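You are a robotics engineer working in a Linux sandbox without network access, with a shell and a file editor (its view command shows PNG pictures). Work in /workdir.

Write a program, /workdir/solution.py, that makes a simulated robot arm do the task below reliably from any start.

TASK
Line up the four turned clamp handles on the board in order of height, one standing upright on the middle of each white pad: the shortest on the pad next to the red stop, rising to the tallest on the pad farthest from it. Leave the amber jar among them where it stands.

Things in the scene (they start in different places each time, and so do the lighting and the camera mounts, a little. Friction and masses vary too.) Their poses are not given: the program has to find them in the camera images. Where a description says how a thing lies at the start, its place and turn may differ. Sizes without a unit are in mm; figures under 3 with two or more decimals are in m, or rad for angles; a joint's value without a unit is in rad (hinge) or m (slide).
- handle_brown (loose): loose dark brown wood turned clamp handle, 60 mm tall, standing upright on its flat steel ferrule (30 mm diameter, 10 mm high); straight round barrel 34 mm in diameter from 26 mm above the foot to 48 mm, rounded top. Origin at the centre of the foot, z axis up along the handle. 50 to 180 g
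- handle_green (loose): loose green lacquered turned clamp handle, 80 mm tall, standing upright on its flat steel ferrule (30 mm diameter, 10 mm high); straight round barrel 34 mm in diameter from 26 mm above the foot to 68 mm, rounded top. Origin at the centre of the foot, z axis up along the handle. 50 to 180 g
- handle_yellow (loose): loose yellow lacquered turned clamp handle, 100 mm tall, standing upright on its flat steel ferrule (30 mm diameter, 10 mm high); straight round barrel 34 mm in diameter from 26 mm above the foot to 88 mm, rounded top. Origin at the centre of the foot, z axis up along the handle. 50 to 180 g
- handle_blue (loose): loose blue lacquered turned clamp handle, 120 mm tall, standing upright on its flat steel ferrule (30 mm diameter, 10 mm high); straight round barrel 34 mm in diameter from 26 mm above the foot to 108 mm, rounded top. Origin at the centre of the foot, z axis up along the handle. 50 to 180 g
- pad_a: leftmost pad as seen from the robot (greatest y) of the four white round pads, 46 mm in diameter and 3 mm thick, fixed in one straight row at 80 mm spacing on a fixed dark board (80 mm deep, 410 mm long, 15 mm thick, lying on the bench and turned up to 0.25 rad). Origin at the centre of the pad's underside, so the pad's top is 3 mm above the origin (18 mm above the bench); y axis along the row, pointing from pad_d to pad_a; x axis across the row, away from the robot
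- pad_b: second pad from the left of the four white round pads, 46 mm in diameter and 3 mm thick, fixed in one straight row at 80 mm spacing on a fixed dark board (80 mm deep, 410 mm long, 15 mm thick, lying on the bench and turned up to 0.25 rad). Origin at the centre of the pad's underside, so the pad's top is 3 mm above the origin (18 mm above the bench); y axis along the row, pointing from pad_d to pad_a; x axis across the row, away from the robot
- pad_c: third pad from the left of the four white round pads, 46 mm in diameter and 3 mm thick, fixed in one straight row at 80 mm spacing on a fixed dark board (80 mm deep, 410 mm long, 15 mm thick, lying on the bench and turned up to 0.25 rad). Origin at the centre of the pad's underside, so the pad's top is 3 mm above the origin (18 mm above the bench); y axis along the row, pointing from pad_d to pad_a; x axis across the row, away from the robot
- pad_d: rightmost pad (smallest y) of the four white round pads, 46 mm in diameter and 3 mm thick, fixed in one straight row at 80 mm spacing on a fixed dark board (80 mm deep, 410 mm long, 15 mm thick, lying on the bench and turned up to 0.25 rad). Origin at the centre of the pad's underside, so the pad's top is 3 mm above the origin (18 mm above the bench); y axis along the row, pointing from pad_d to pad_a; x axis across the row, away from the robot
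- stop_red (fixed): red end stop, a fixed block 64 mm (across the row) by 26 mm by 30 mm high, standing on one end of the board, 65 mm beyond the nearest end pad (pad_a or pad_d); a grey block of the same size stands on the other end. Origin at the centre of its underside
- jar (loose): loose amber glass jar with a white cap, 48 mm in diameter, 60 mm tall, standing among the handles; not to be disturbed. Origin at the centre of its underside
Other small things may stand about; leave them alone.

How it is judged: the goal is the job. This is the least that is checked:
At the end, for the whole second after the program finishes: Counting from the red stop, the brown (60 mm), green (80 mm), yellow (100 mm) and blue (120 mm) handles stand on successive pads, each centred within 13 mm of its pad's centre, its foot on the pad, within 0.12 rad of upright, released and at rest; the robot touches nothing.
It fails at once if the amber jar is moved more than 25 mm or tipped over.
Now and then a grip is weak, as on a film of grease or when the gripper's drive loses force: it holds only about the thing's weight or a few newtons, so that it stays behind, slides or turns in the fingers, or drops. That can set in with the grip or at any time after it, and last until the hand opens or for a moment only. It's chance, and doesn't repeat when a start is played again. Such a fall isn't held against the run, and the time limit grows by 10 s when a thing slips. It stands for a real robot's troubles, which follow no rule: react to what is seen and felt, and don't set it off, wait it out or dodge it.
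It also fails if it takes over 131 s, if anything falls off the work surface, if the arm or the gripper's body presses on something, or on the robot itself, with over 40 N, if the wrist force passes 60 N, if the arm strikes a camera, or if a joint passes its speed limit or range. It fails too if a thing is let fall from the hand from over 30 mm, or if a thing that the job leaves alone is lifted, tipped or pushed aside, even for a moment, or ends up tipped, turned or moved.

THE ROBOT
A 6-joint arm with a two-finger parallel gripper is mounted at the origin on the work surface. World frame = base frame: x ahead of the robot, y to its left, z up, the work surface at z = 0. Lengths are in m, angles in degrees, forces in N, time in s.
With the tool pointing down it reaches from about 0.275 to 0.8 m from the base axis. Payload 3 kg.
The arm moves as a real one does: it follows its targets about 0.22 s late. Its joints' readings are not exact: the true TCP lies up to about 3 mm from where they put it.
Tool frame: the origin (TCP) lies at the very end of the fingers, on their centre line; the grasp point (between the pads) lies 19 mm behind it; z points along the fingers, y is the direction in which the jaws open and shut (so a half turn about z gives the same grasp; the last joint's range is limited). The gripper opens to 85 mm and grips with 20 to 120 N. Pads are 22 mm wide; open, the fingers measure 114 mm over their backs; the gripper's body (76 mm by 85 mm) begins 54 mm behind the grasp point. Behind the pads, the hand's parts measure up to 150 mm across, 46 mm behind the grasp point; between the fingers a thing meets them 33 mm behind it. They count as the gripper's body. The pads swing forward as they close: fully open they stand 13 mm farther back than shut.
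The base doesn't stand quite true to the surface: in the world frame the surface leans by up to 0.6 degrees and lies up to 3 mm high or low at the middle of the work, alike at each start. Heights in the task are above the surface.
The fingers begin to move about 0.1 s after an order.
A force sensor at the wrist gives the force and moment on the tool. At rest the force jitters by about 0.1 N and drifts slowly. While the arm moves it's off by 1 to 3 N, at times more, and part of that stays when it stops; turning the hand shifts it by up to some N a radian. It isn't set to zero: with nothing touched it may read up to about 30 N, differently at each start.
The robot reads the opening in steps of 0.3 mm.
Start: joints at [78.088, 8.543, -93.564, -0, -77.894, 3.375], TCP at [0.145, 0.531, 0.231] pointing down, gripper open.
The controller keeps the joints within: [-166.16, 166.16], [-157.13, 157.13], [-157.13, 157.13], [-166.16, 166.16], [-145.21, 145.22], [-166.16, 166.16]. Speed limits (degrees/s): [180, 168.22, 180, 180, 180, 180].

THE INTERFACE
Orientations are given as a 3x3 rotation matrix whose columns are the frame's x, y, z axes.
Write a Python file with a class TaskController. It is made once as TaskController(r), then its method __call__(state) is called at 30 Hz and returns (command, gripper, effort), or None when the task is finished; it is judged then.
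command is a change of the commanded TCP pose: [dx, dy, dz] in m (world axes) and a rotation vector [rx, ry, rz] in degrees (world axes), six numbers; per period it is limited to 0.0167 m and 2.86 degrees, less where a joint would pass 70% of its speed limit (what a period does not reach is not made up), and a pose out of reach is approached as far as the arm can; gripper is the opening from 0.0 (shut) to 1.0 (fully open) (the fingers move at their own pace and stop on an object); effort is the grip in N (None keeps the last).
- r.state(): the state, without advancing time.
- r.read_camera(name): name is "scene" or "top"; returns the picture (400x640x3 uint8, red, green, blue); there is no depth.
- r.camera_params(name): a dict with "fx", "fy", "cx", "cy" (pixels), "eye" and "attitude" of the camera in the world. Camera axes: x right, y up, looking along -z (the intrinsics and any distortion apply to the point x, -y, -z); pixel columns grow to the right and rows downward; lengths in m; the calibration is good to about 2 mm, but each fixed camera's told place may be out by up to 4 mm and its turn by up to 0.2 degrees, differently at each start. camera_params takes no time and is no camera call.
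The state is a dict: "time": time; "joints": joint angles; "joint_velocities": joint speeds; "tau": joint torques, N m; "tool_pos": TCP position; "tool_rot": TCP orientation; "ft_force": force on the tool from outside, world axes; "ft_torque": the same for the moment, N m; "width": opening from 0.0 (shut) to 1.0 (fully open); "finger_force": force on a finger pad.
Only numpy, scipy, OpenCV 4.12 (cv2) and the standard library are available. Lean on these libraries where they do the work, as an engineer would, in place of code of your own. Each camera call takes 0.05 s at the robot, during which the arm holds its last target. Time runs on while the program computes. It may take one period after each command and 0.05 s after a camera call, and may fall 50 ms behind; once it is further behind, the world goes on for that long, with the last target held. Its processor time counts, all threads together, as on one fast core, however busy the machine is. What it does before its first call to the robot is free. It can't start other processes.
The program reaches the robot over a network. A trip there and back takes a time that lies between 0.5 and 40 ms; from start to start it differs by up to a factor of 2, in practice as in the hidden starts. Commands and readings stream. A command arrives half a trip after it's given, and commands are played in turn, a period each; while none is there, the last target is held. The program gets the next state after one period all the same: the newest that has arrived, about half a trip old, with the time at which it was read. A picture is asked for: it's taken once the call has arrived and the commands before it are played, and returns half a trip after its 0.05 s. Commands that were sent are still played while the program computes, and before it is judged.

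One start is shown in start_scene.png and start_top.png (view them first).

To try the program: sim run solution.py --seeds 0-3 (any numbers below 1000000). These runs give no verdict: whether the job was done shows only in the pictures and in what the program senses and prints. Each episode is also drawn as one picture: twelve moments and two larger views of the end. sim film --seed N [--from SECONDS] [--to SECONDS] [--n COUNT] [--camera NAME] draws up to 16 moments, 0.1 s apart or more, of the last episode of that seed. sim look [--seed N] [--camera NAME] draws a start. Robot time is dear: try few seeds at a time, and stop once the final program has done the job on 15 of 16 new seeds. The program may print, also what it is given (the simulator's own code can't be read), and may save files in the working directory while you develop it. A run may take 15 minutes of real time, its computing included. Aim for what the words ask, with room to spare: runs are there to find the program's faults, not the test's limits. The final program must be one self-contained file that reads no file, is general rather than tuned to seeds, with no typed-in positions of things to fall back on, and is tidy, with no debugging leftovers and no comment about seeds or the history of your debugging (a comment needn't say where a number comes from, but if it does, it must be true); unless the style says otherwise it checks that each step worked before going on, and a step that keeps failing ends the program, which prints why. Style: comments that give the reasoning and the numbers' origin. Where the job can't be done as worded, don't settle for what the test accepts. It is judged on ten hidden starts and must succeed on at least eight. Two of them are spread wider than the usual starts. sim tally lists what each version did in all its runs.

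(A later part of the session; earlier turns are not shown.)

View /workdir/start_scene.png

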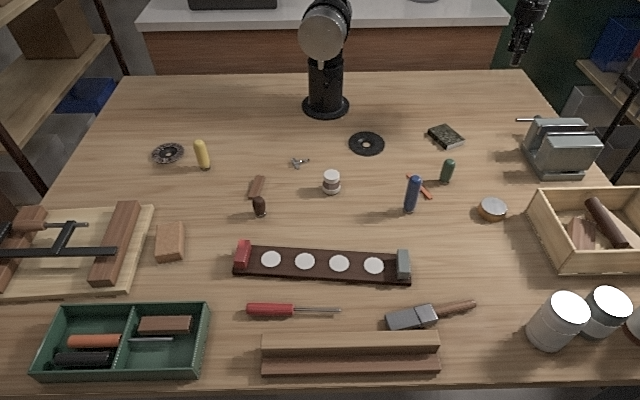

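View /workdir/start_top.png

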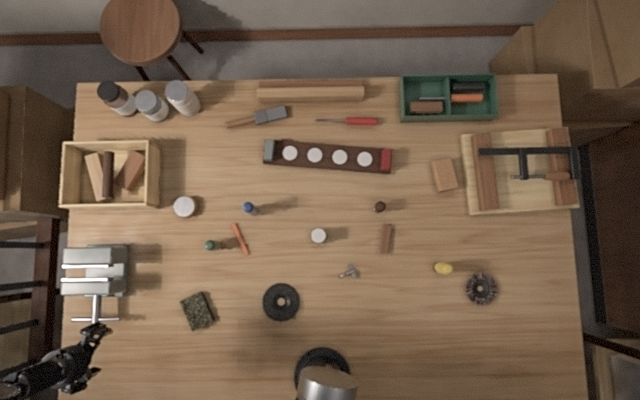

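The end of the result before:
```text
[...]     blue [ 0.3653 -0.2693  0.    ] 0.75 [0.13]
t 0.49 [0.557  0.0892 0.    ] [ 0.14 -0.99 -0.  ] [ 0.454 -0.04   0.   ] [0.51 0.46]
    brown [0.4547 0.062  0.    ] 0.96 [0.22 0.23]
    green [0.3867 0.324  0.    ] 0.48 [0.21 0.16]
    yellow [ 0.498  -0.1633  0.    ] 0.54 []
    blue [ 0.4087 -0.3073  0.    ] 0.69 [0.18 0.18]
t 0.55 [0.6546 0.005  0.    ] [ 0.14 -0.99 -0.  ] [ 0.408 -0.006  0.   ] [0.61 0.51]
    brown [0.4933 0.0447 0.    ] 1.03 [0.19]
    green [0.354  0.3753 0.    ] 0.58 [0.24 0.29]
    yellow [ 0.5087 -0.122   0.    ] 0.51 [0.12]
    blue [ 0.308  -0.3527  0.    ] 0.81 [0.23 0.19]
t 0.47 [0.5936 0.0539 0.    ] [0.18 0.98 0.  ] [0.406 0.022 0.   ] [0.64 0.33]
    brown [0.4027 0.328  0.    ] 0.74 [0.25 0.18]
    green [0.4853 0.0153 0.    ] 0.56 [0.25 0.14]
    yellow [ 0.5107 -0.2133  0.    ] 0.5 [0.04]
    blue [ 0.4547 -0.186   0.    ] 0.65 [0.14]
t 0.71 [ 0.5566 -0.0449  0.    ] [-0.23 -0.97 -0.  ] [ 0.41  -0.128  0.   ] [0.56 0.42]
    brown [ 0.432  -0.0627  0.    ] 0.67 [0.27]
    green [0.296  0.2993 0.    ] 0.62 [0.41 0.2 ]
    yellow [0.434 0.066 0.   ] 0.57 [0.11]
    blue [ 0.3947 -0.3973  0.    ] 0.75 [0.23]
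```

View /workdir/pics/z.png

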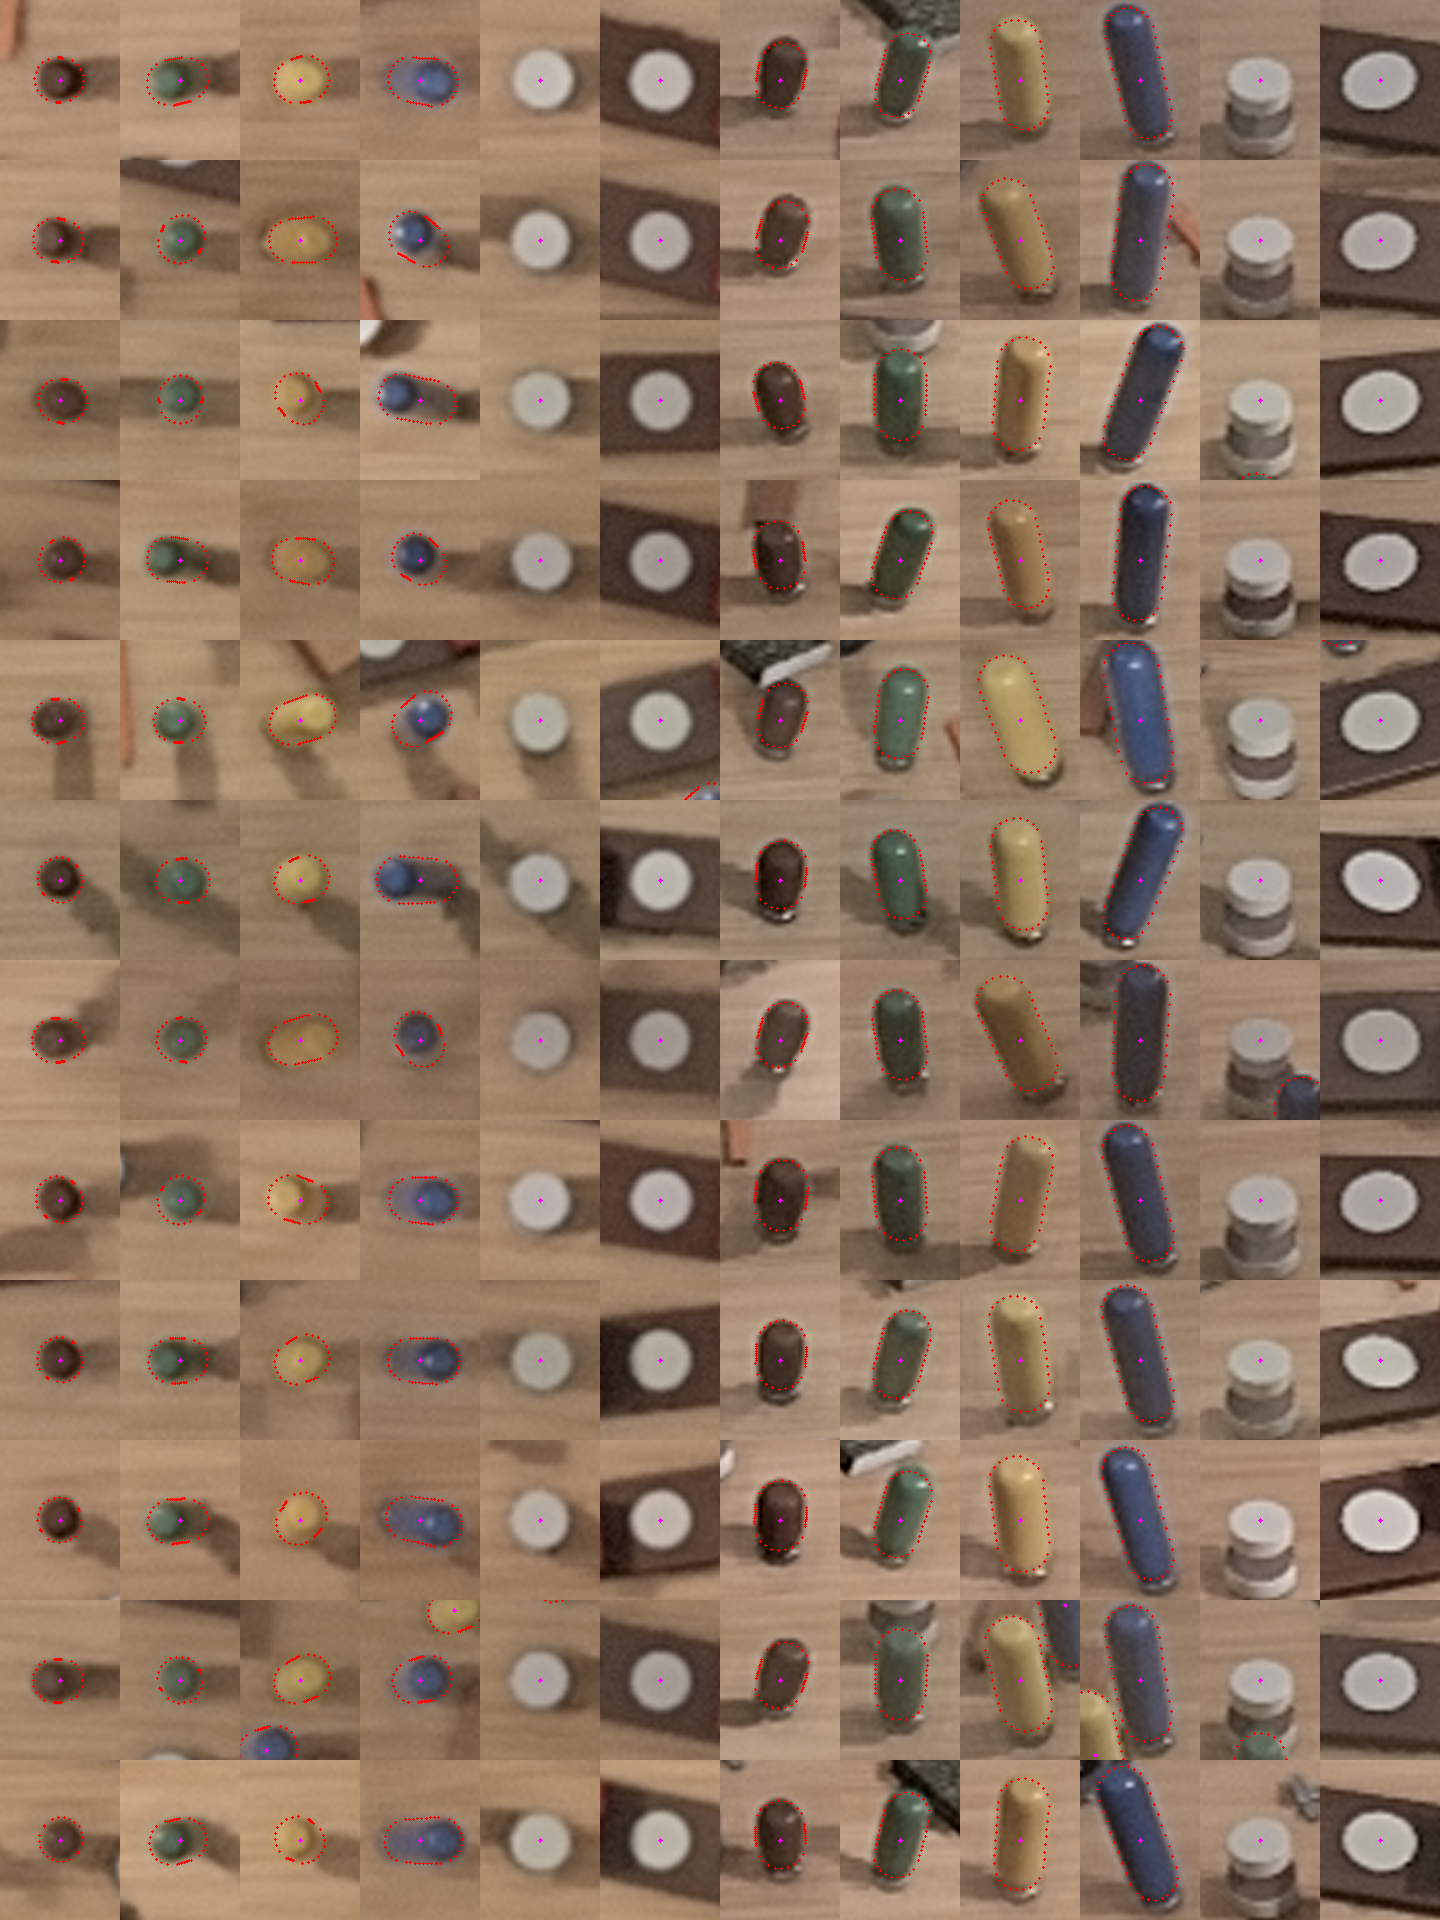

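```bash
cd /workdir; cat > e1_tail.py <<'E'
import pickle,time
def down(yaw): 
    x=heading(np.float64(yaw)); return np.column_stack([x,np.cross(-UP,x),-UP])
class TaskController:
    def __init__(s,r):
        s.r=r;s.st=r.state();s.pos=s.st['tool_pos'].copy();s.rot=s.st['tool_rot'].copy();s.g=1.;s.eff=60;s.log=[];s.pics=[];s.tag='';s.gen=s.run()
    def __call__(s,st):
        s.st=st;s.log.append((s.tag,st,s.pos.copy()))
        c=next(s.gen,None)
        if c is None:
            pickle.dump((s.log,s.pics,{n:s.r.camera_params(n) for n in('top','scene')}),open('data/e%d.pkl'%(time.time()*1000),'wb'));return None
        return c,s.g,s.eff
    def step(s,p,R):
        c=np.r_[p-s.pos,Rotation.from_matrix(R@s.rot.T).as_rotvec(degrees=True)];s.pos,s.rot=p,R;yield c
    def wait(s,t):
        for _ in range(round(t*30)): yield np.zeros(6)
    def move(s,p,R=None,v=.35):
        p0,R0=s.pos,s.rot;R=R0 if R is None else R;w=Rotation.from_matrix(R@R0.T).as_rotvec();d=np.linalg.norm(p-p0)
        n=int(30*max(1.57*d/v,1.57*np.linalg.norm(w)/1.3,np.sqrt(d*5/1.2),.2))+1
        for i in range(1,n+1):
            u=(1-np.cos(np.pi*i/n))/2;yield from s.step(p0+u*(p-p0),Rotation.from_rotvec(u*w).as_matrix()@R0)
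    def snap(s,tag):
        s.pics.append((tag,s.st,{n:s.r.read_camera(n) for n in('top','scene')}))
    def run(s):
        cams=[Camera(s.r.camera_params(n)) for n in('top','scene')]
        for c,n in zip(cams,('top','scene')): c.take([s.r.read_camera(n) for _ in range(2)])
        s.snap('start');sc=Scene(*cams);home=s.pos.copy(),s.rot.copy()
        yield from s.wait(.1)
        for name in ('blue','brown'):
            h=sc.handles[name];R=down(np.pi/2 if name=='blue' else 0);p=h.foot+UP*(h.height-.041)
            s.tag='go';s.g=.8;yield from s.move(np.r_[p[:2],.18],R);yield from s.move(p,v=.15);yield from s.wait(.5)
            print(name,'err',(s.st['tool_pos']-p)*1e3,s.st['time']);s.snap('open')
            s.tag='close';s.g=0;yield from s.wait(1.2);s.snap('closed')
            s.tag='lift1';yield from s.move(p+UP*.012,v=.05);yield from s.wait(.6);s.snap('lift1')
            s.tag='lift';yield from s.move(p+UP*.13,v=.2);yield from s.wait(.5);s.snap('lift')
            q=sc.board.pad(name)+UP*(h.height-.041)
            s.tag='carry';yield from s.move(np.r_[q[:2],s.pos[2]]);yield from s.move(q+UP*.02,v=.15);yield from s.wait(.5);s.snap('hover')
            s.tag='down';f0=s.st['ft_force'][2]
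            while s.st['ft_force'][2]-f0<5 and s.pos[2]>q[2]-.012: yield from s.step(s.pos-UP*.015/30,s.rot)
            print('contact',(s.st['tool_pos']-q)*1e3,(s.pos-q)*1e3)
            s.tag='back';yield from s.step(np.r_[s.pos[:2],s.st['tool_pos'][2]],s.rot);yield from s.wait(.5)
            s.tag='open';s.g=.7;yield from s.wait(.8);s.tag='up';yield from s.move(np.r_[q[:2],.18],v=.2)
        s.tag='kin'
        for p,yaw,tx,ty in (((.5,-.2,.3),0,30,20),((.45,.1,.33),.8,-30,-35),((.35,.35,.28),1.5,20,40)):
            yield from s.move(np.array(p),Rotation.from_euler('xy',[tx,ty],degrees=True).as_matrix()@down(yaw));yield from s.wait(.5)
            print('kin err',(s.st['tool_pos']-s.pos)*1e3,s.st['joints'].round())
        yield from s.move(*home);yield from s.wait(.5);s.snap('end')
E
cat p1_head.py p2_vis.py e1_tail.py > e1.py; time sim run e1.py --seeds 0
```

```text
seed 0: ran (43.63 s, 0.52 s of it while the program computed)
  peaks (forces smoothed over 0.04 s; joint_speed as a share of its limit): {'wrist_N': 22.65, 'joint_speed': 0.51}
  printed:
    blue err [0.30740234 0.26079913 0.99888383] 6.2833
    contact [ 0.06478814  0.36721801 -8.00401084] [  0.   0. -12.]
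    brown err [0.37385092 0.091001   0.92933235] 22.1167
    contact [ 0.2109334   0.44321704 -1.63319305] [ 0.  0. -6.]
    kin err [-0.05245554 -0.10337215  1.33175435] [ -29.   30.  -63.   19. -116.  -19.]
    kin err [ 0.32439704 -0.26658376  1.75706677] [  44.  -17. -121.  -46.  -80.   18.]
    kin err [-0.15394559  0.05546135  0.65121995] [  26.   16.  -86.   36. -103.  -52.]
seed 0 drawn, picture: /workdir/pics/film_13_0.png
1 run

real	2m41.841s
user	0m0.060s
sys	0m0.024s
```

```bash
cd /workdir; cat > t2.py <<'E'
import pickle,glob,numpy as np,cv2,sys
log,pics,par=pickle.load(open(sorted(glob.glob('data/e*.pkl'))[-1],'rb'))
np.set_printoptions(suppress=True,linewidth=200,precision=2)
for i,(tag,st,p) in enumerate(log):
    if tag in('close','lift1','down','back','open') and (i%3==0 or tag=='back') or tag in ('lift','carry') and i%10==0:
        print(tag,'%.2f'%st['time'],'z %.1f %.1f'%(st['tool_pos'][2]*1e3,p[2]*1e3),'w %.1f'%(st['width']*85),'ff %.1f'%st['finger_force'],st['ft_force'],st['ft_torque']*100)
ims=[]
for tag,st,im in pics[1:11]:
    ims.append(cv2.resize(im['scene'][60:300,160:480,::-1],None,fx=1.25,fy=1.25,interpolation=cv2.INTER_CUBIC))
cv2.imwrite('pics/z.png',np.vstack([np.hstack(ims[:5]),np.hstack(ims[5:])]))
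E
python3 t2.py
```

View /workdir/pics/film_13_0.png

View /workdir/pics/z.png

```text
close 6.48 z 79.7 79.0 w 68.1 ff 0.0 [  4.33  11.96 -19.56] [ 34.66 -32.54 -11.86]
close 6.58 z 79.6 79.0 w 62.3 ff 0.0 [  4.4   11.93 -19.61] [ 34.77 -33.77 -12.6 ]
close 6.68 z 79.6 79.0 w 47.7 ff 0.0 [  4.47  11.91 -19.6 ] [ 35.37 -32.58 -12.89]
close 6.78 z 79.6 79.0 w 32.8 ff 39.7 [  4.63  11.58 -11.92] [ 33.   -33.87 -12.14]
close 6.88 z 79.7 79.0 w 32.4 ff 59.0 [ 3.16 12.12 -7.41] [ 39.93  10.39 -12.62]
close 6.98 z 79.6 79.0 w 32.1 ff 60.5 [  4.41  11.49 -20.09] [ 33.74 -29.77 -12.28]
close 7.08 z 79.5 79.0 w 33.1 ff 10.4 [  4.14  12.01 -20.09] [ 36.59 -26.97 -12.86]
close 7.18 z 79.6 79.0 w 33.4 ff 8.1 [  3.95  12.13 -19.97] [ 36.33 -26.55 -13.1 ]
close 7.28 z 79.6 79.0 w 33.4 ff 8.0 [  4.08  12.13 -19.94] [ 36.61 -26.82 -12.22]
close 7.38 z 79.6 79.0 w 33.4 ff 8.0 [  4.08  11.99 -19.96] [ 36.16 -26.61 -13.38]
close 7.48 z 79.5 79.0 w 33.4 ff 8.0 [  4.08  12.11 -20.02] [ 36.97 -27.18 -13.02]
close 7.58 z 79.5 79.0 w 33.4 ff 8.0 [  4.09  12.06 -19.95] [ 36.81 -26.4  -12.99]
lift1 7.82 z 79.6 79.8 w 33.4 ff 8.0 [  4.06  12.15 -19.98] [ 36.76 -26.62 -12.84]
lift1 7.92 z 79.6 83.4 w 33.4 ff 8.0 [  4.03  12.18 -19.98] [ 36.82 -26.99 -13.03]
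lift1 8.02 z 79.5 88.0 w 33.4 ff 8.0 [  4.07  12.03 -19.91] [ 37.16 -27.14 -12.93]
lift1 8.12 z 79.6 90.8 w 33.4 ff 8.0 [  4.38  11.89 -20.45] [ 31.27 -39.78 -12.66]
lift1 8.22 z 81.6 91.0 w 33.4 ff 7.5 [  4.12  11.94 -20.07] [ 33.08 -40.01 -12.95]
lift1 8.32 z 85.0 91.0 w 33.4 ff 6.8 [  3.7   11.74 -19.92] [ 35.4  -26.17 -12.71]
lift1 8.42 z 88.3 91.0 w 33.4 ff 6.1 [  3.81  11.84 -19.69] [ 35.73 -27.06 -13.04]
lift1 8.52 z 90.0 91.0 w 33.1 ff 7.8 [  4.05  12.   -20.12] [ 35.94 -28.06 -12.28]
lift1 8.62 z 90.6 91.0 w 33.1 ff 8.0 [  4.06  11.7  -20.27] [ 36.41 -27.32 -12.26]
lift1 8.72 z 91.0 91.0 w 33.1 ff 8.0 [  4.08  11.88 -20.08] [ 36.08 -27.67 -12.7 ]
lift 8.92 z 91.3 91.4 w 33.1 ff 8.0 [  4.02  11.94 -20.21] [ 36.48 -26.67 -12.56]
lift 9.25 z 100.7 130.5 w 33.1 ff 8.0 [  4.42  11.77 -20.55] [ 35.4  -35.79 -12.15]
lift 9.58 z 152.0 191.7 w 0.0 ff 0.0 [  4.51  11.81 -19.44] [ 34.52 -31.8  -12.21]
lift 9.92 z 200.9 209.0 w 0.0 ff 0.0 [  4.24  11.97 -19.09] [ 34.61 -32.12 -12.42]
lift 10.25 z 208.5 209.0 w 0.0 ff 0.0 [  4.17  11.88 -19.42] [ 34.1  -33.05 -12.03]
carry 10.72 z 209.7 209.0 w 0.0 ff 0.0 [  4.03  11.37 -19.19] [ 31.68 -30.82 -12.05]
carry 11.05 z 213.3 209.0 w 0.0 ff 0.0 [  4.89  11.63 -19.42] [ 32.89 -29.77 -11.87]
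carry 11.38 z 213.9 209.0 w 0.0 ff 0.0 [  3.96  11.26 -19.6 ] [ 34.39 -30.82 -12.33]
carry 11.72 z 214.8 209.0 w 0.0 ff 0.0 [  4.47  11.03 -19.11] [ 36.39 -33.26 -11.29]
carry 12.05 z 214.8 209.0 w 0.0 ff 0.0 [  4.55  12.31 -20.19] [ 37.13 -33.69 -11.73]
carry 12.38 z 211.9 202.4 w 0.0 ff 0.0 [  4.24  12.24 -19.39] [ 36.93 -32.79 -11.75]
carry 12.72 z 195.1 160.5 w 0.0 ff 0.0 [  4.33  11.58 -19.01] [ 35.13 -34.78 -12.4 ]
carry 13.05 z 147.0 121.3 w 0.0 ff 0.0 [  4.46  11.52 -19.47] [ 35.19 -34.01 -12.74]
carry 13.38 z 120.4 117.0 w 0.0 ff 0.0 [  4.2   11.81 -19.76] [ 34.49 -31.88 -11.79]
down 13.92 z 117.7 115.5 w 0.0 ff 0.0 [  4.05  11.86 -19.38] [ 35.67 -32.77 -12.  ]
down 14.02 z 117.3 114.0 w 0.0 ff 0.0 [  4.09  11.93 -19.22] [ 36.08 -31.86 -11.93]
down 14.12 z 116.3 112.5 w 0.0 ff 0.0 [  4.24  11.87 -19.22] [ 35.47 -31.92 -12.77]
down 14.22 z 114.9 111.0 w 0.0 ff 0.0 [  4.26  11.88 -19.41] [ 35.55 -32.13 -11.99]
down 14.32 z 113.4 109.5 w 0.0 ff 0.0 [  4.08  11.9  -19.23] [ 35.07 -32.29 -12.11]
down 14.42 z 111.9 108.0 w 0.0 ff 0.0 [  4.37  11.77 -19.32] [ 34.42 -32.58 -12.34]
down 14.52 z 110.4 106.5 w 0.0 ff 0.0 [  4.28  11.86 -19.23] [ 34.53 -32.7  -12.13]
down 14.62 z 109.0 105.0 w 0.0 ff 0.0 [  4.25  11.59 -19.45] [ 34.15 -32.54 -12.05]
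down 14.72 z 107.5 103.5 w 0.0 ff 0.0 [  4.25  11.68 -19.5 ] [ 35.04 -32.78 -12.  ]
down 14.82 z 106.0 102.0 w 0.0 ff 0.0 [  4.22  11.86 -19.37] [ 34.61 -32.9  -12.16]
down 14.92 z 104.5 100.5 w 0.0 ff 0.0 [  4.38  11.54 -19.62] [ 34.97 -33.41 -12.52]
down 15.02 z 103.0 99.0 w 0.0 ff 0.0 [  4.14  11.66 -19.63] [ 34.8  -33.51 -12.22]
down 15.12 z 101.5 97.5 w 0.0 ff 0.0 [  4.18  11.83 -19.26] [ 34.1  -32.43 -12.66]
down 15.22 z 100.0 96.0 w 0.0 ff 0.0 [  4.25  11.72 -19.35] [ 34.57 -31.83 -12.37]
down 15.32 z 98.5 94.5 w 0.0 ff 0.0 [  4.21  11.63 -19.39] [ 33.3  -32.92 -12.57]
down 15.42 z 97.0 93.0 w 0.0 ff 0.0 [  4.06  11.59 -19.31] [ 34.73 -32.6  -11.96]
down 15.52 z 95.5 91.5 w 0.0 ff 0.0 [  3.94  11.61 -19.41] [ 33.97 -32.63 -12.7 ]
down 15.62 z 94.0 90.0 w 0.0 ff 0.0 [  4.72  11.63 -19.28] [ 34.21 -33.78 -11.82]
down 15.72 z 92.5 88.5 w 0.0 ff 0.0 [  4.68  11.93 -19.26] [ 34.65 -34.2  -12.43]
down 15.82 z 91.0 87.0 w 0.0 ff 0.0 [  4.42  11.88 -19.47] [ 35.51 -33.14 -11.99]
down 15.92 z 89.5 85.5 w 0.0 ff 0.0 [  4.38  12.04 -19.58] [ 36.   -32.45 -12.51]
back 15.98 z 88.5 89.0 w 0.0 ff 0.0 [  4.35  12.11 -19.43] [ 35.35 -32.44 -12.33]
back 16.02 z 88.0 89.0 w 0.0 ff 0.0 [  4.2   11.93 -19.43] [ 35.3  -33.48 -12.23]
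back 16.05 z 87.6 89.0 w 0.0 ff 0.0 [  4.31  11.82 -19.65] [ 34.82 -32.8  -12.06]
back 16.08 z 87.4 89.0 w 0.0 ff 0.0 [  4.27  11.88 -19.67] [ 35.54 -32.4  -12.68]
back 16.12 z 87.5 89.0 w 0.0 ff 0.0 [  4.4   11.99 -19.25] [ 35.21 -33.85 -12.42]
back 16.15 z 87.4 89.0 w 0.0 ff 0.0 [  4.3   11.93 -19.48] [ 34.86 -32.34 -11.36]
back 16.18 z 87.4 89.0 w 0.0 ff 0.0 [  4.23  11.95 -19.45] [ 36.07 -32.86 -11.97]
back 16.22 z 87.4 89.0 w 0.0 ff 0.0 [  4.3   11.96 -19.34] [ 35.95 -33.01 -13.38]
back 16.25 z 87.4 89.0 w 0.0 ff 0.0 [  4.3   11.95 -19.45] [ 35.78 -32.86 -11.74]
back 16.28 z 87.4 89.0 w 0.0 ff 0.0 [  4.2   12.02 -19.45] [ 35.59 -32.55 -12.59]
back 16.32 z 87.4 89.0 w 0.0 ff 0.0 [  4.22  12.   -19.39] [ 34.9  -33.01 -12.35]
back 16.35 z 87.4 89.0 w 0.0 ff 0.0 [  4.27  12.01 -19.38] [ 35.36 -33.43 -12.25]
back 16.38 z 87.4 89.0 w 0.0 ff 0.0 [  4.23  11.97 -19.32] [ 35.51 -32.16 -12.1 ]
back 16.42 z 87.5 89.0 w 0.0 ff 0.0 [  4.28  11.86 -19.37] [ 34.74 -32.85 -12.4 ]
back 16.45 z 87.4 89.0 w 0.0 ff 0.0 [  4.25  11.98 -19.44] [ 35.13 -33.47 -11.89]
back 16.48 z 87.4 89.0 w 0.0 ff 0.0 [  4.3  11.9 -19.4] [ 34.85 -33.28 -13.06]
open 16.52 z 87.4 89.0 w 0.0 ff 0.0 [  4.22  12.01 -19.31] [ 34.75 -32.75 -12.31]
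open 16.62 z 87.4 89.0 w 1.3 ff 0.0 [  4.36  11.94 -19.35] [ 35.06 -33.09 -12.25]
open 16.72 z 87.4 89.0 w 15.6 ff 0.0 [  4.12  12.17 -19.4 ] [ 35.73 -32.97 -12.63]
open 16.82 z 87.4 89.0 w 30.5 ff 0.0 [  4.3   12.01 -19.44] [ 35.28 -33.03 -12.73]
open 16.92 z 87.4 89.0 w 45.4 ff 0.0 [  4.29  11.93 -19.38] [ 35.48 -33.3  -12.24]
open 17.02 z 87.4 89.0 w 59.1 ff 0.0 [  4.34  11.9  -19.37] [ 34.47 -33.36 -11.86]
open 17.12 z 87.4 89.0 w 59.4 ff 0.0 [  4.33  11.91 -19.39] [ 34.69 -33.47 -12.65]
open 17.22 z 87.7 89.0 w 59.4 ff 0.0 [  4.34  11.85 -19.48] [ 35.53 -32.87 -11.76]
close 22.34 z 19.7 19.0 w 68.1 ff 0.0 [ 11.11   6.36 -19.37] [  3.02 -32.49  -8.43]
close 22.44 z 19.6 19.0 w 57.4 ff 0.0 [ 11.06   6.34 -19.46] [  3.31 -31.93  -8.01]
close 22.54 z 19.6 19.0 w 42.5 ff 0.0 [ 11.1    6.24 -19.38] [  3.56 -32.82  -8.53]
close 22.64 z 19.8 19.0 w 32.4 ff 57.6 [9.73 6.74 0.43] [ 19.96 -13.45  -7.95]
close 22.74 z 19.8 19.0 w 32.4 ff 57.6 [9.75 6.71 1.41] [ 19.05 -12.74  -7.53]
close 22.84 z 19.8 19.0 w 32.4 ff 57.6 [9.77 6.74 1.34] [ 19.01 -13.42  -7.46]
close 22.94 z 19.8 19.0 w 32.4 ff 57.6 [9.76 6.79 1.39] [ 18.78 -13.45  -7.86]
close 23.04 z 19.8 19.0 w 32.4 ff 57.6 [9.82 6.81 1.36] [ 19.03 -13.33  -7.8 ]
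close 23.14 z 19.8 19.0 w 32.4 ff 57.6 [9.74 6.83 1.3 ] [ 18.56 -12.9   -7.7 ]
close 23.24 z 19.8 19.0 w 32.4 ff 57.6 [9.71 6.68 1.36] [ 18.72 -13.11  -8.26]
close 23.34 z 19.8 19.0 w 32.4 ff 57.6 [9.77 6.74 1.3 ] [ 18.45 -13.44  -7.93]
close 23.44 z 19.8 19.0 w 32.4 ff 57.6 [9.69 6.85 1.3 ] [ 18.46 -13.59  -7.66]
lift1 23.68 z 19.8 20.8 w 32.4 ff 57.6 [9.7  6.69 1.41] [ 18.94 -12.72  -7.77]
lift1 23.77 z 19.8 25.0 w 32.4 ff 57.6 [9.74 6.78 1.38] [ 18.91 -13.49  -7.26]
lift1 23.88 z 19.8 29.2 w 32.4 ff 57.6 [9.73 6.78 1.6 ] [ 19.08 -13.32  -7.61]
lift1 23.98 z 20.4 31.0 w 32.1 ff 59.4 [ 11.33   6.18 -20.44] [  4.47 -33.58  -8.62]
lift1 24.07 z 23.1 31.0 w 32.1 ff 59.4 [ 10.95   6.37 -21.11] [  1.39 -32.26  -9.18]
lift1 24.18 z 26.3 31.0 w 32.1 ff 59.4 [ 11.15   6.16 -20.02] [  3.57 -33.91  -8.59]
lift1 24.27 z 28.2 31.0 w 32.1 ff 59.4 [ 11.31   6.11 -20.03] [  3.54 -34.    -8.95]
lift1 24.38 z 29.0 31.0 w 32.1 ff 59.4 [ 11.16   6.07 -20.13] [  2.65 -33.79  -8.  ]
lift1 24.48 z 29.9 31.0 w 32.1 ff 59.4 [ 10.8    6.   -20.16] [  3.25 -31.67  -8.61]
lift1 24.57 z 30.8 31.0 w 32.1 ff 59.4 [ 11.14   6.36 -20.12] [  4.4  -32.88  -8.31]
lift 24.91 z 32.1 43.9 w 32.1 ff 59.4 [ 10.69   6.49 -20.47] [  4.28 -31.51  -8.12]
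lift 25.24 z 62.4 103.1 w 32.1 ff 59.4 [ 11.51   5.06 -20.23] [  2.15 -32.43  -8.41]
lift 25.57 z 121.0 147.5 w 32.1 ff 59.4 [ 11.63   5.8  -20.3 ] [  2.52 -31.88  -8.92]
lift 25.91 z 147.3 149.0 w 32.1 ff 59.4 [ 11.     6.22 -20.04] [  2.69 -31.15  -8.72]
carry 26.37 z 149.3 149.0 w 32.1 ff 59.4 [ 11.     5.94 -20.19] [  2.37 -32.51  -8.24]
carry 26.70 z 150.3 149.0 w 32.1 ff 59.4 [ 10.52   7.2  -20.35] [  7.09 -29.67  -9.09]
carry 27.03 z 152.0 149.0 w 32.1 ff 59.4 [ 10.63   6.15 -19.77] [  6.01 -30.09  -8.52]
carry 27.37 z 154.2 149.0 w 32.1 ff 59.4 [ 10.65   6.54 -20.64] [  3.51 -30.63  -8.27]
carry 27.70 z 155.1 149.0 w 32.1 ff 59.4 [ 10.89   6.27 -20.39] [  2.85 -31.92  -7.81]
carry 28.03 z 155.4 149.0 w 32.1 ff 59.4 [ 11.54   6.12 -19.63] [  0.86 -31.4   -8.21]
carry 28.37 z 153.9 147.9 w 32.1 ff 59.4 [ 11.08   6.01 -19.73] [ -0.   -33.43  -8.49]
carry 28.70 z 142.6 115.3 w 32.1 ff 59.4 [ 10.95   6.38 -19.6 ] [  4.32 -31.18  -8.49]
carry 29.03 z 100.9 69.6 w 32.1 ff 59.4 [ 10.87   6.57 -20.15] [  2.73 -30.79  -9.06]
carry 29.37 z 64.1 57.0 w 32.1 ff 59.4 [ 11.     5.96 -20.28] [  2.89 -32.27  -8.62]
carry 29.70 z 58.3 57.0 w 32.1 ff 59.4 [ 11.13   6.18 -20.46] [  3.08 -32.09  -7.58]
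down 29.97 z 57.7 56.0 w 32.1 ff 59.4 [ 11.05   6.42 -20.19] [  2.55 -31.94  -8.36]
down 30.07 z 57.4 54.5 w 32.1 ff 59.4 [ 11.05   6.19 -20.13] [  2.82 -32.06  -9.03]
down 30.17 z 56.6 53.0 w 32.1 ff 59.4 [ 11.21   6.21 -20.  ] [  3.36 -32.54  -7.88]
down 30.27 z 55.3 51.5 w 32.1 ff 59.4 [ 11.16   6.43 -20.08] [  2.82 -32.15  -9.06]
down 30.37 z 53.9 50.0 w 32.1 ff 59.4 [ 11.2    6.21 -20.26] [  2.74 -33.01  -9.22]
down 30.47 z 52.4 48.5 w 32.1 ff 59.4 [ 11.3    6.14 -20.22] [  3.33 -33.43  -8.72]
down 30.57 z 50.9 47.0 w 32.1 ff 59.4 [ 11.11   5.88 -20.02] [  2.44 -32.78  -8.94]
down 30.67 z 49.5 45.5 w 32.1 ff 59.4 [ 11.     6.12 -19.95] [  3.01 -32.97  -8.31]
down 30.77 z 47.9 44.0 w 32.1 ff 59.4 [ 10.81   6.37 -19.94] [  3.73 -32.61  -8.73]
down 30.87 z 46.5 42.5 w 32.1 ff 59.4 [ 11.     6.19 -19.77] [  2.79 -33.09  -9.41]
down 30.97 z 45.0 41.0 w 32.1 ff 59.4 [ 10.88   6.13 -19.94] [  2.67 -32.28  -8.31]
down 31.07 z 43.5 39.5 w 32.1 ff 59.4 [ 10.97   6.02 -20.  ] [  3.07 -32.52  -9.48]
down 31.17 z 42.0 38.0 w 32.1 ff 59.4 [ 11.1    6.18 -20.04] [  3.39 -32.4   -8.88]
down 31.27 z 40.5 36.5 w 32.1 ff 59.4 [ 11.3    6.31 -20.39] [  3.27 -33.4   -8.31]
down 31.37 z 39.0 35.0 w 32.1 ff 59.4 [ 11.02   6.1  -20.11] [  2.95 -32.67  -8.27]
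down 31.47 z 37.5 33.5 w 32.1 ff 59.4 [ 10.85   6.32 -19.96] [  3.11 -32.48  -8.4 ]
down 31.57 z 36.0 32.0 w 32.1 ff 59.4 [ 10.99   6.15 -19.95] [  2.51 -32.12  -8.11]
back 31.67 z 35.3 35.4 w 32.1 ff 61.6 [7.6  8.71 2.9 ] [48.72 21.22 -7.91]
back 31.70 z 35.4 35.4 w 32.1 ff 61.6 [7.68 8.74 2.95] [48.9  21.19 -7.63]
back 31.73 z 35.3 35.4 w 32.1 ff 61.6 [7.72 8.8  3.04] [48.54 21.25 -8.07]
back 31.77 z 35.4 35.4 w 32.1 ff 61.6 [7.69 8.81 2.98] [49.34 21.98 -8.01]
back 31.80 z 35.4 35.4 w 32.1 ff 61.6 [7.63 8.69 3.03] [50.05 21.82 -8.05]
back 31.83 z 35.4 35.4 w 32.1 ff 61.6 [7.66 8.78 2.98] [49.85 21.77 -7.81]
back 31.87 z 35.4 35.4 w 32.1 ff 61.6 [7.66 8.76 2.97] [50.28 21.69 -8.22]
back 31.90 z 35.4 35.4 w 32.1 ff 61.6 [7.61 8.78 2.86] [49.95 21.84 -7.59]
back 31.93 z 35.4 35.4 w 32.1 ff 61.6 [7.63 8.79 2.95] [49.74 21.21 -8.15]
back 31.97 z 35.3 35.4 w 32.1 ff 61.6 [7.63 8.72 2.97] [49.27 21.93 -7.99]
back 32.00 z 35.4 35.4 w 32.1 ff 61.6 [7.7  8.78 2.97] [49.5  21.5  -8.33]
back 32.03 z 35.4 35.4 w 32.1 ff 61.6 [7.68 8.75 3.  ] [49.64 21.74 -8.37]
back 32.07 z 35.4 35.4 w 32.1 ff 61.6 [7.68 8.77 2.96] [50.21 21.06 -8.86]
back 32.10 z 35.3 35.4 w 32.1 ff 61.6 [7.67 8.75 2.94] [49.37 21.07 -7.75]
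back 32.13 z 35.3 35.4 w 32.1 ff 61.6 [7.64 8.79 2.98] [49.59 21.22 -7.88]
back 32.17 z 35.4 35.4 w 32.1 ff 61.6 [7.66 8.81 3.  ] [49.8  20.63 -8.02]
open 32.27 z 35.3 35.4 w 32.1 ff 61.6 [7.56 8.75 3.04] [49.41 21.8  -7.63]
open 32.37 z 35.0 35.4 w 42.8 ff 0.0 [ 10.25   6.41 -20.  ] [  4.24 -27.71  -8.84]
open 32.47 z 35.0 35.4 w 57.8 ff 0.0 [ 10.86   6.38 -19.5 ] [  4.53 -31.72  -8.33]
open 32.57 z 35.1 35.4 w 59.4 ff 0.0 [ 11.     6.42 -19.39] [  4.47 -32.66  -8.03]
open 32.67 z 35.1 35.4 w 59.4 ff 0.0 [ 11.06   6.1  -19.37] [  3.06 -31.98  -9.12]
open 32.77 z 35.1 35.4 w 59.4 ff 0.0 [ 11.09   6.07 -19.37] [  3.31 -32.29  -8.43]
open 32.87 z 35.1 35.4 w 59.4 ff 0.0 [ 11.09   6.08 -19.26] [  1.62 -32.22  -9.29]
open 32.97 z 35.1 35.4 w 59.4 ff 0.0 [ 10.98   6.04 -19.32] [  1.91 -32.39  -8.47]
```

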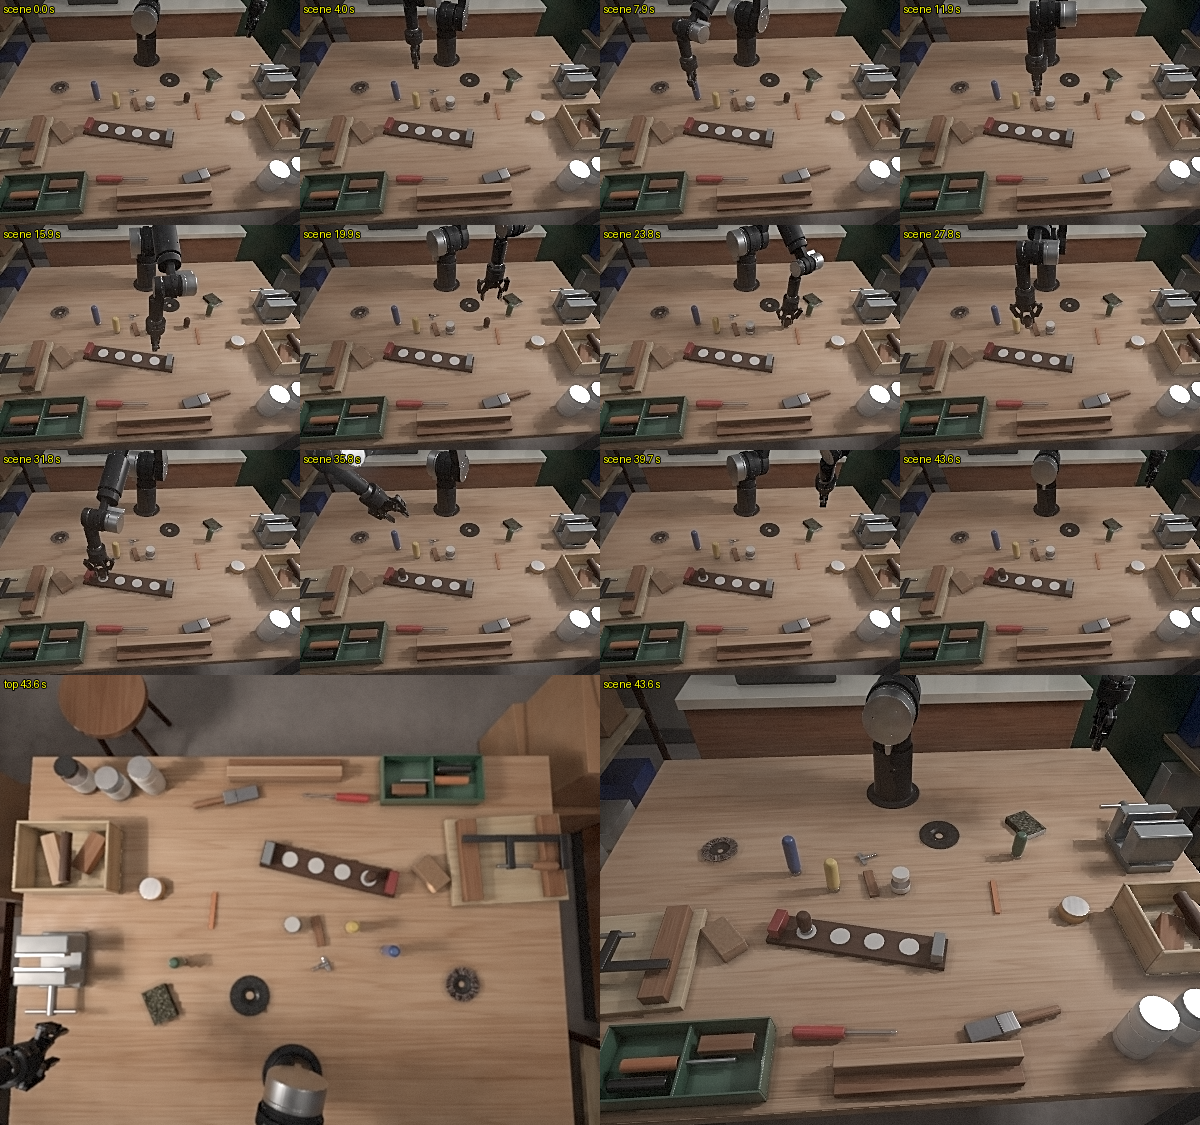

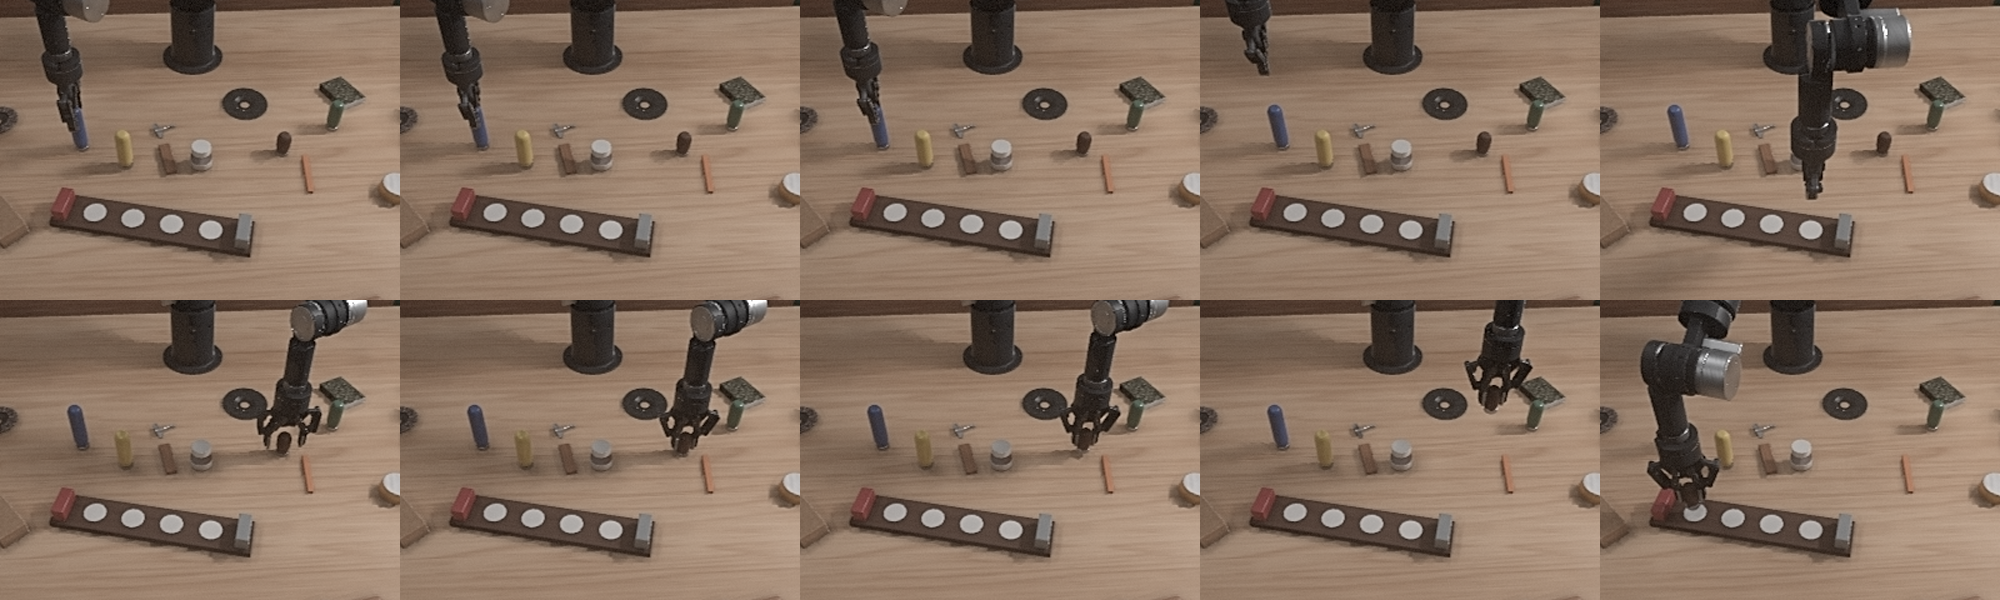

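```bash
cd /workdir; cat > t3.py <<'E'
import pickle,glob,numpy as np,itertools
from scipy.spatial.transform import Rotation as Ro
from scipy.optimize import least_squares
np.set_printoptions(suppress=True,linewidth=200,precision=4)
log,pics,par=pickle.load(open(sorted(glob.glob('data/e*.pkl'))[0],'rb'))
L=log[::4]
q=np.radians([l[1]['joints'] for l in L]);P=np.array([l[1]['tool_pos'] for l in L]);R=np.array([l[1]['tool_rot'] for l in L])
ax=np.array([[0,0,1],[0,1,0],[0,1,0],[0,0,1],[0,1,0],[0,0,1.]])
def chain(sg):
    out=[];C=Ro.identity(len(q))
    for i in range(6): C=C*Ro.from_rotvec(q[:,i,None]*ax[i]*sg[i]);out.append(C.as_matrix())
    return out
best=min(itertools.product((1,-1),repeat=6),key=lambda sg:(np.swapaxes(chain(sg)[-1],1,2)@R).std(0).sum())
C=chain(best);T=np.swapaxes(C[-1],1,2)@R;print(best,T.mean(0),T.std(0).max())
cols=[(0,0),(0,1),(0,2),(1,0),(1,2),(2,0),(3,0),(3,1),(3,2),(4,0),(4,2),(5,0),(5,1)]
A=np.stack([C[i][:,:,k] for i,k in cols],-1).reshape(-1,len(cols));x,*_=np.linalg.lstsq(A,P.ravel(),rcond=None)
print(dict(zip(cols,x.round(4))),np.abs(A@x-P.ravel()).max())
E
python3 t3.py
```

```text
(1, 1, -1, 1, -1, 1) [[-1. -0. -0.]
 [ 0. -1. -0.]
 [-0. -0.  1.]] 2.1906400526089375e-16
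{(0, 0): np.float64(-0.0), (0, 1): np.float64(0.0181), (0, 2): np.float64(0.283), (1, 0): np.float64(0.0), (1, 2): np.float64(0.3768), (2, 0): np.float64(0.0), (3, 0): np.float64(-0.0), (3, 1): np.float64(-0.0504), (3, 2): np.float64(0.5043), (4, 0): np.float64(-0.0), (4, 2): np.float64(0.3186), (5, 0): np.float64(0.0), (5, 1): np.float64(-0.0)} 1.6653345369377348e-15
```

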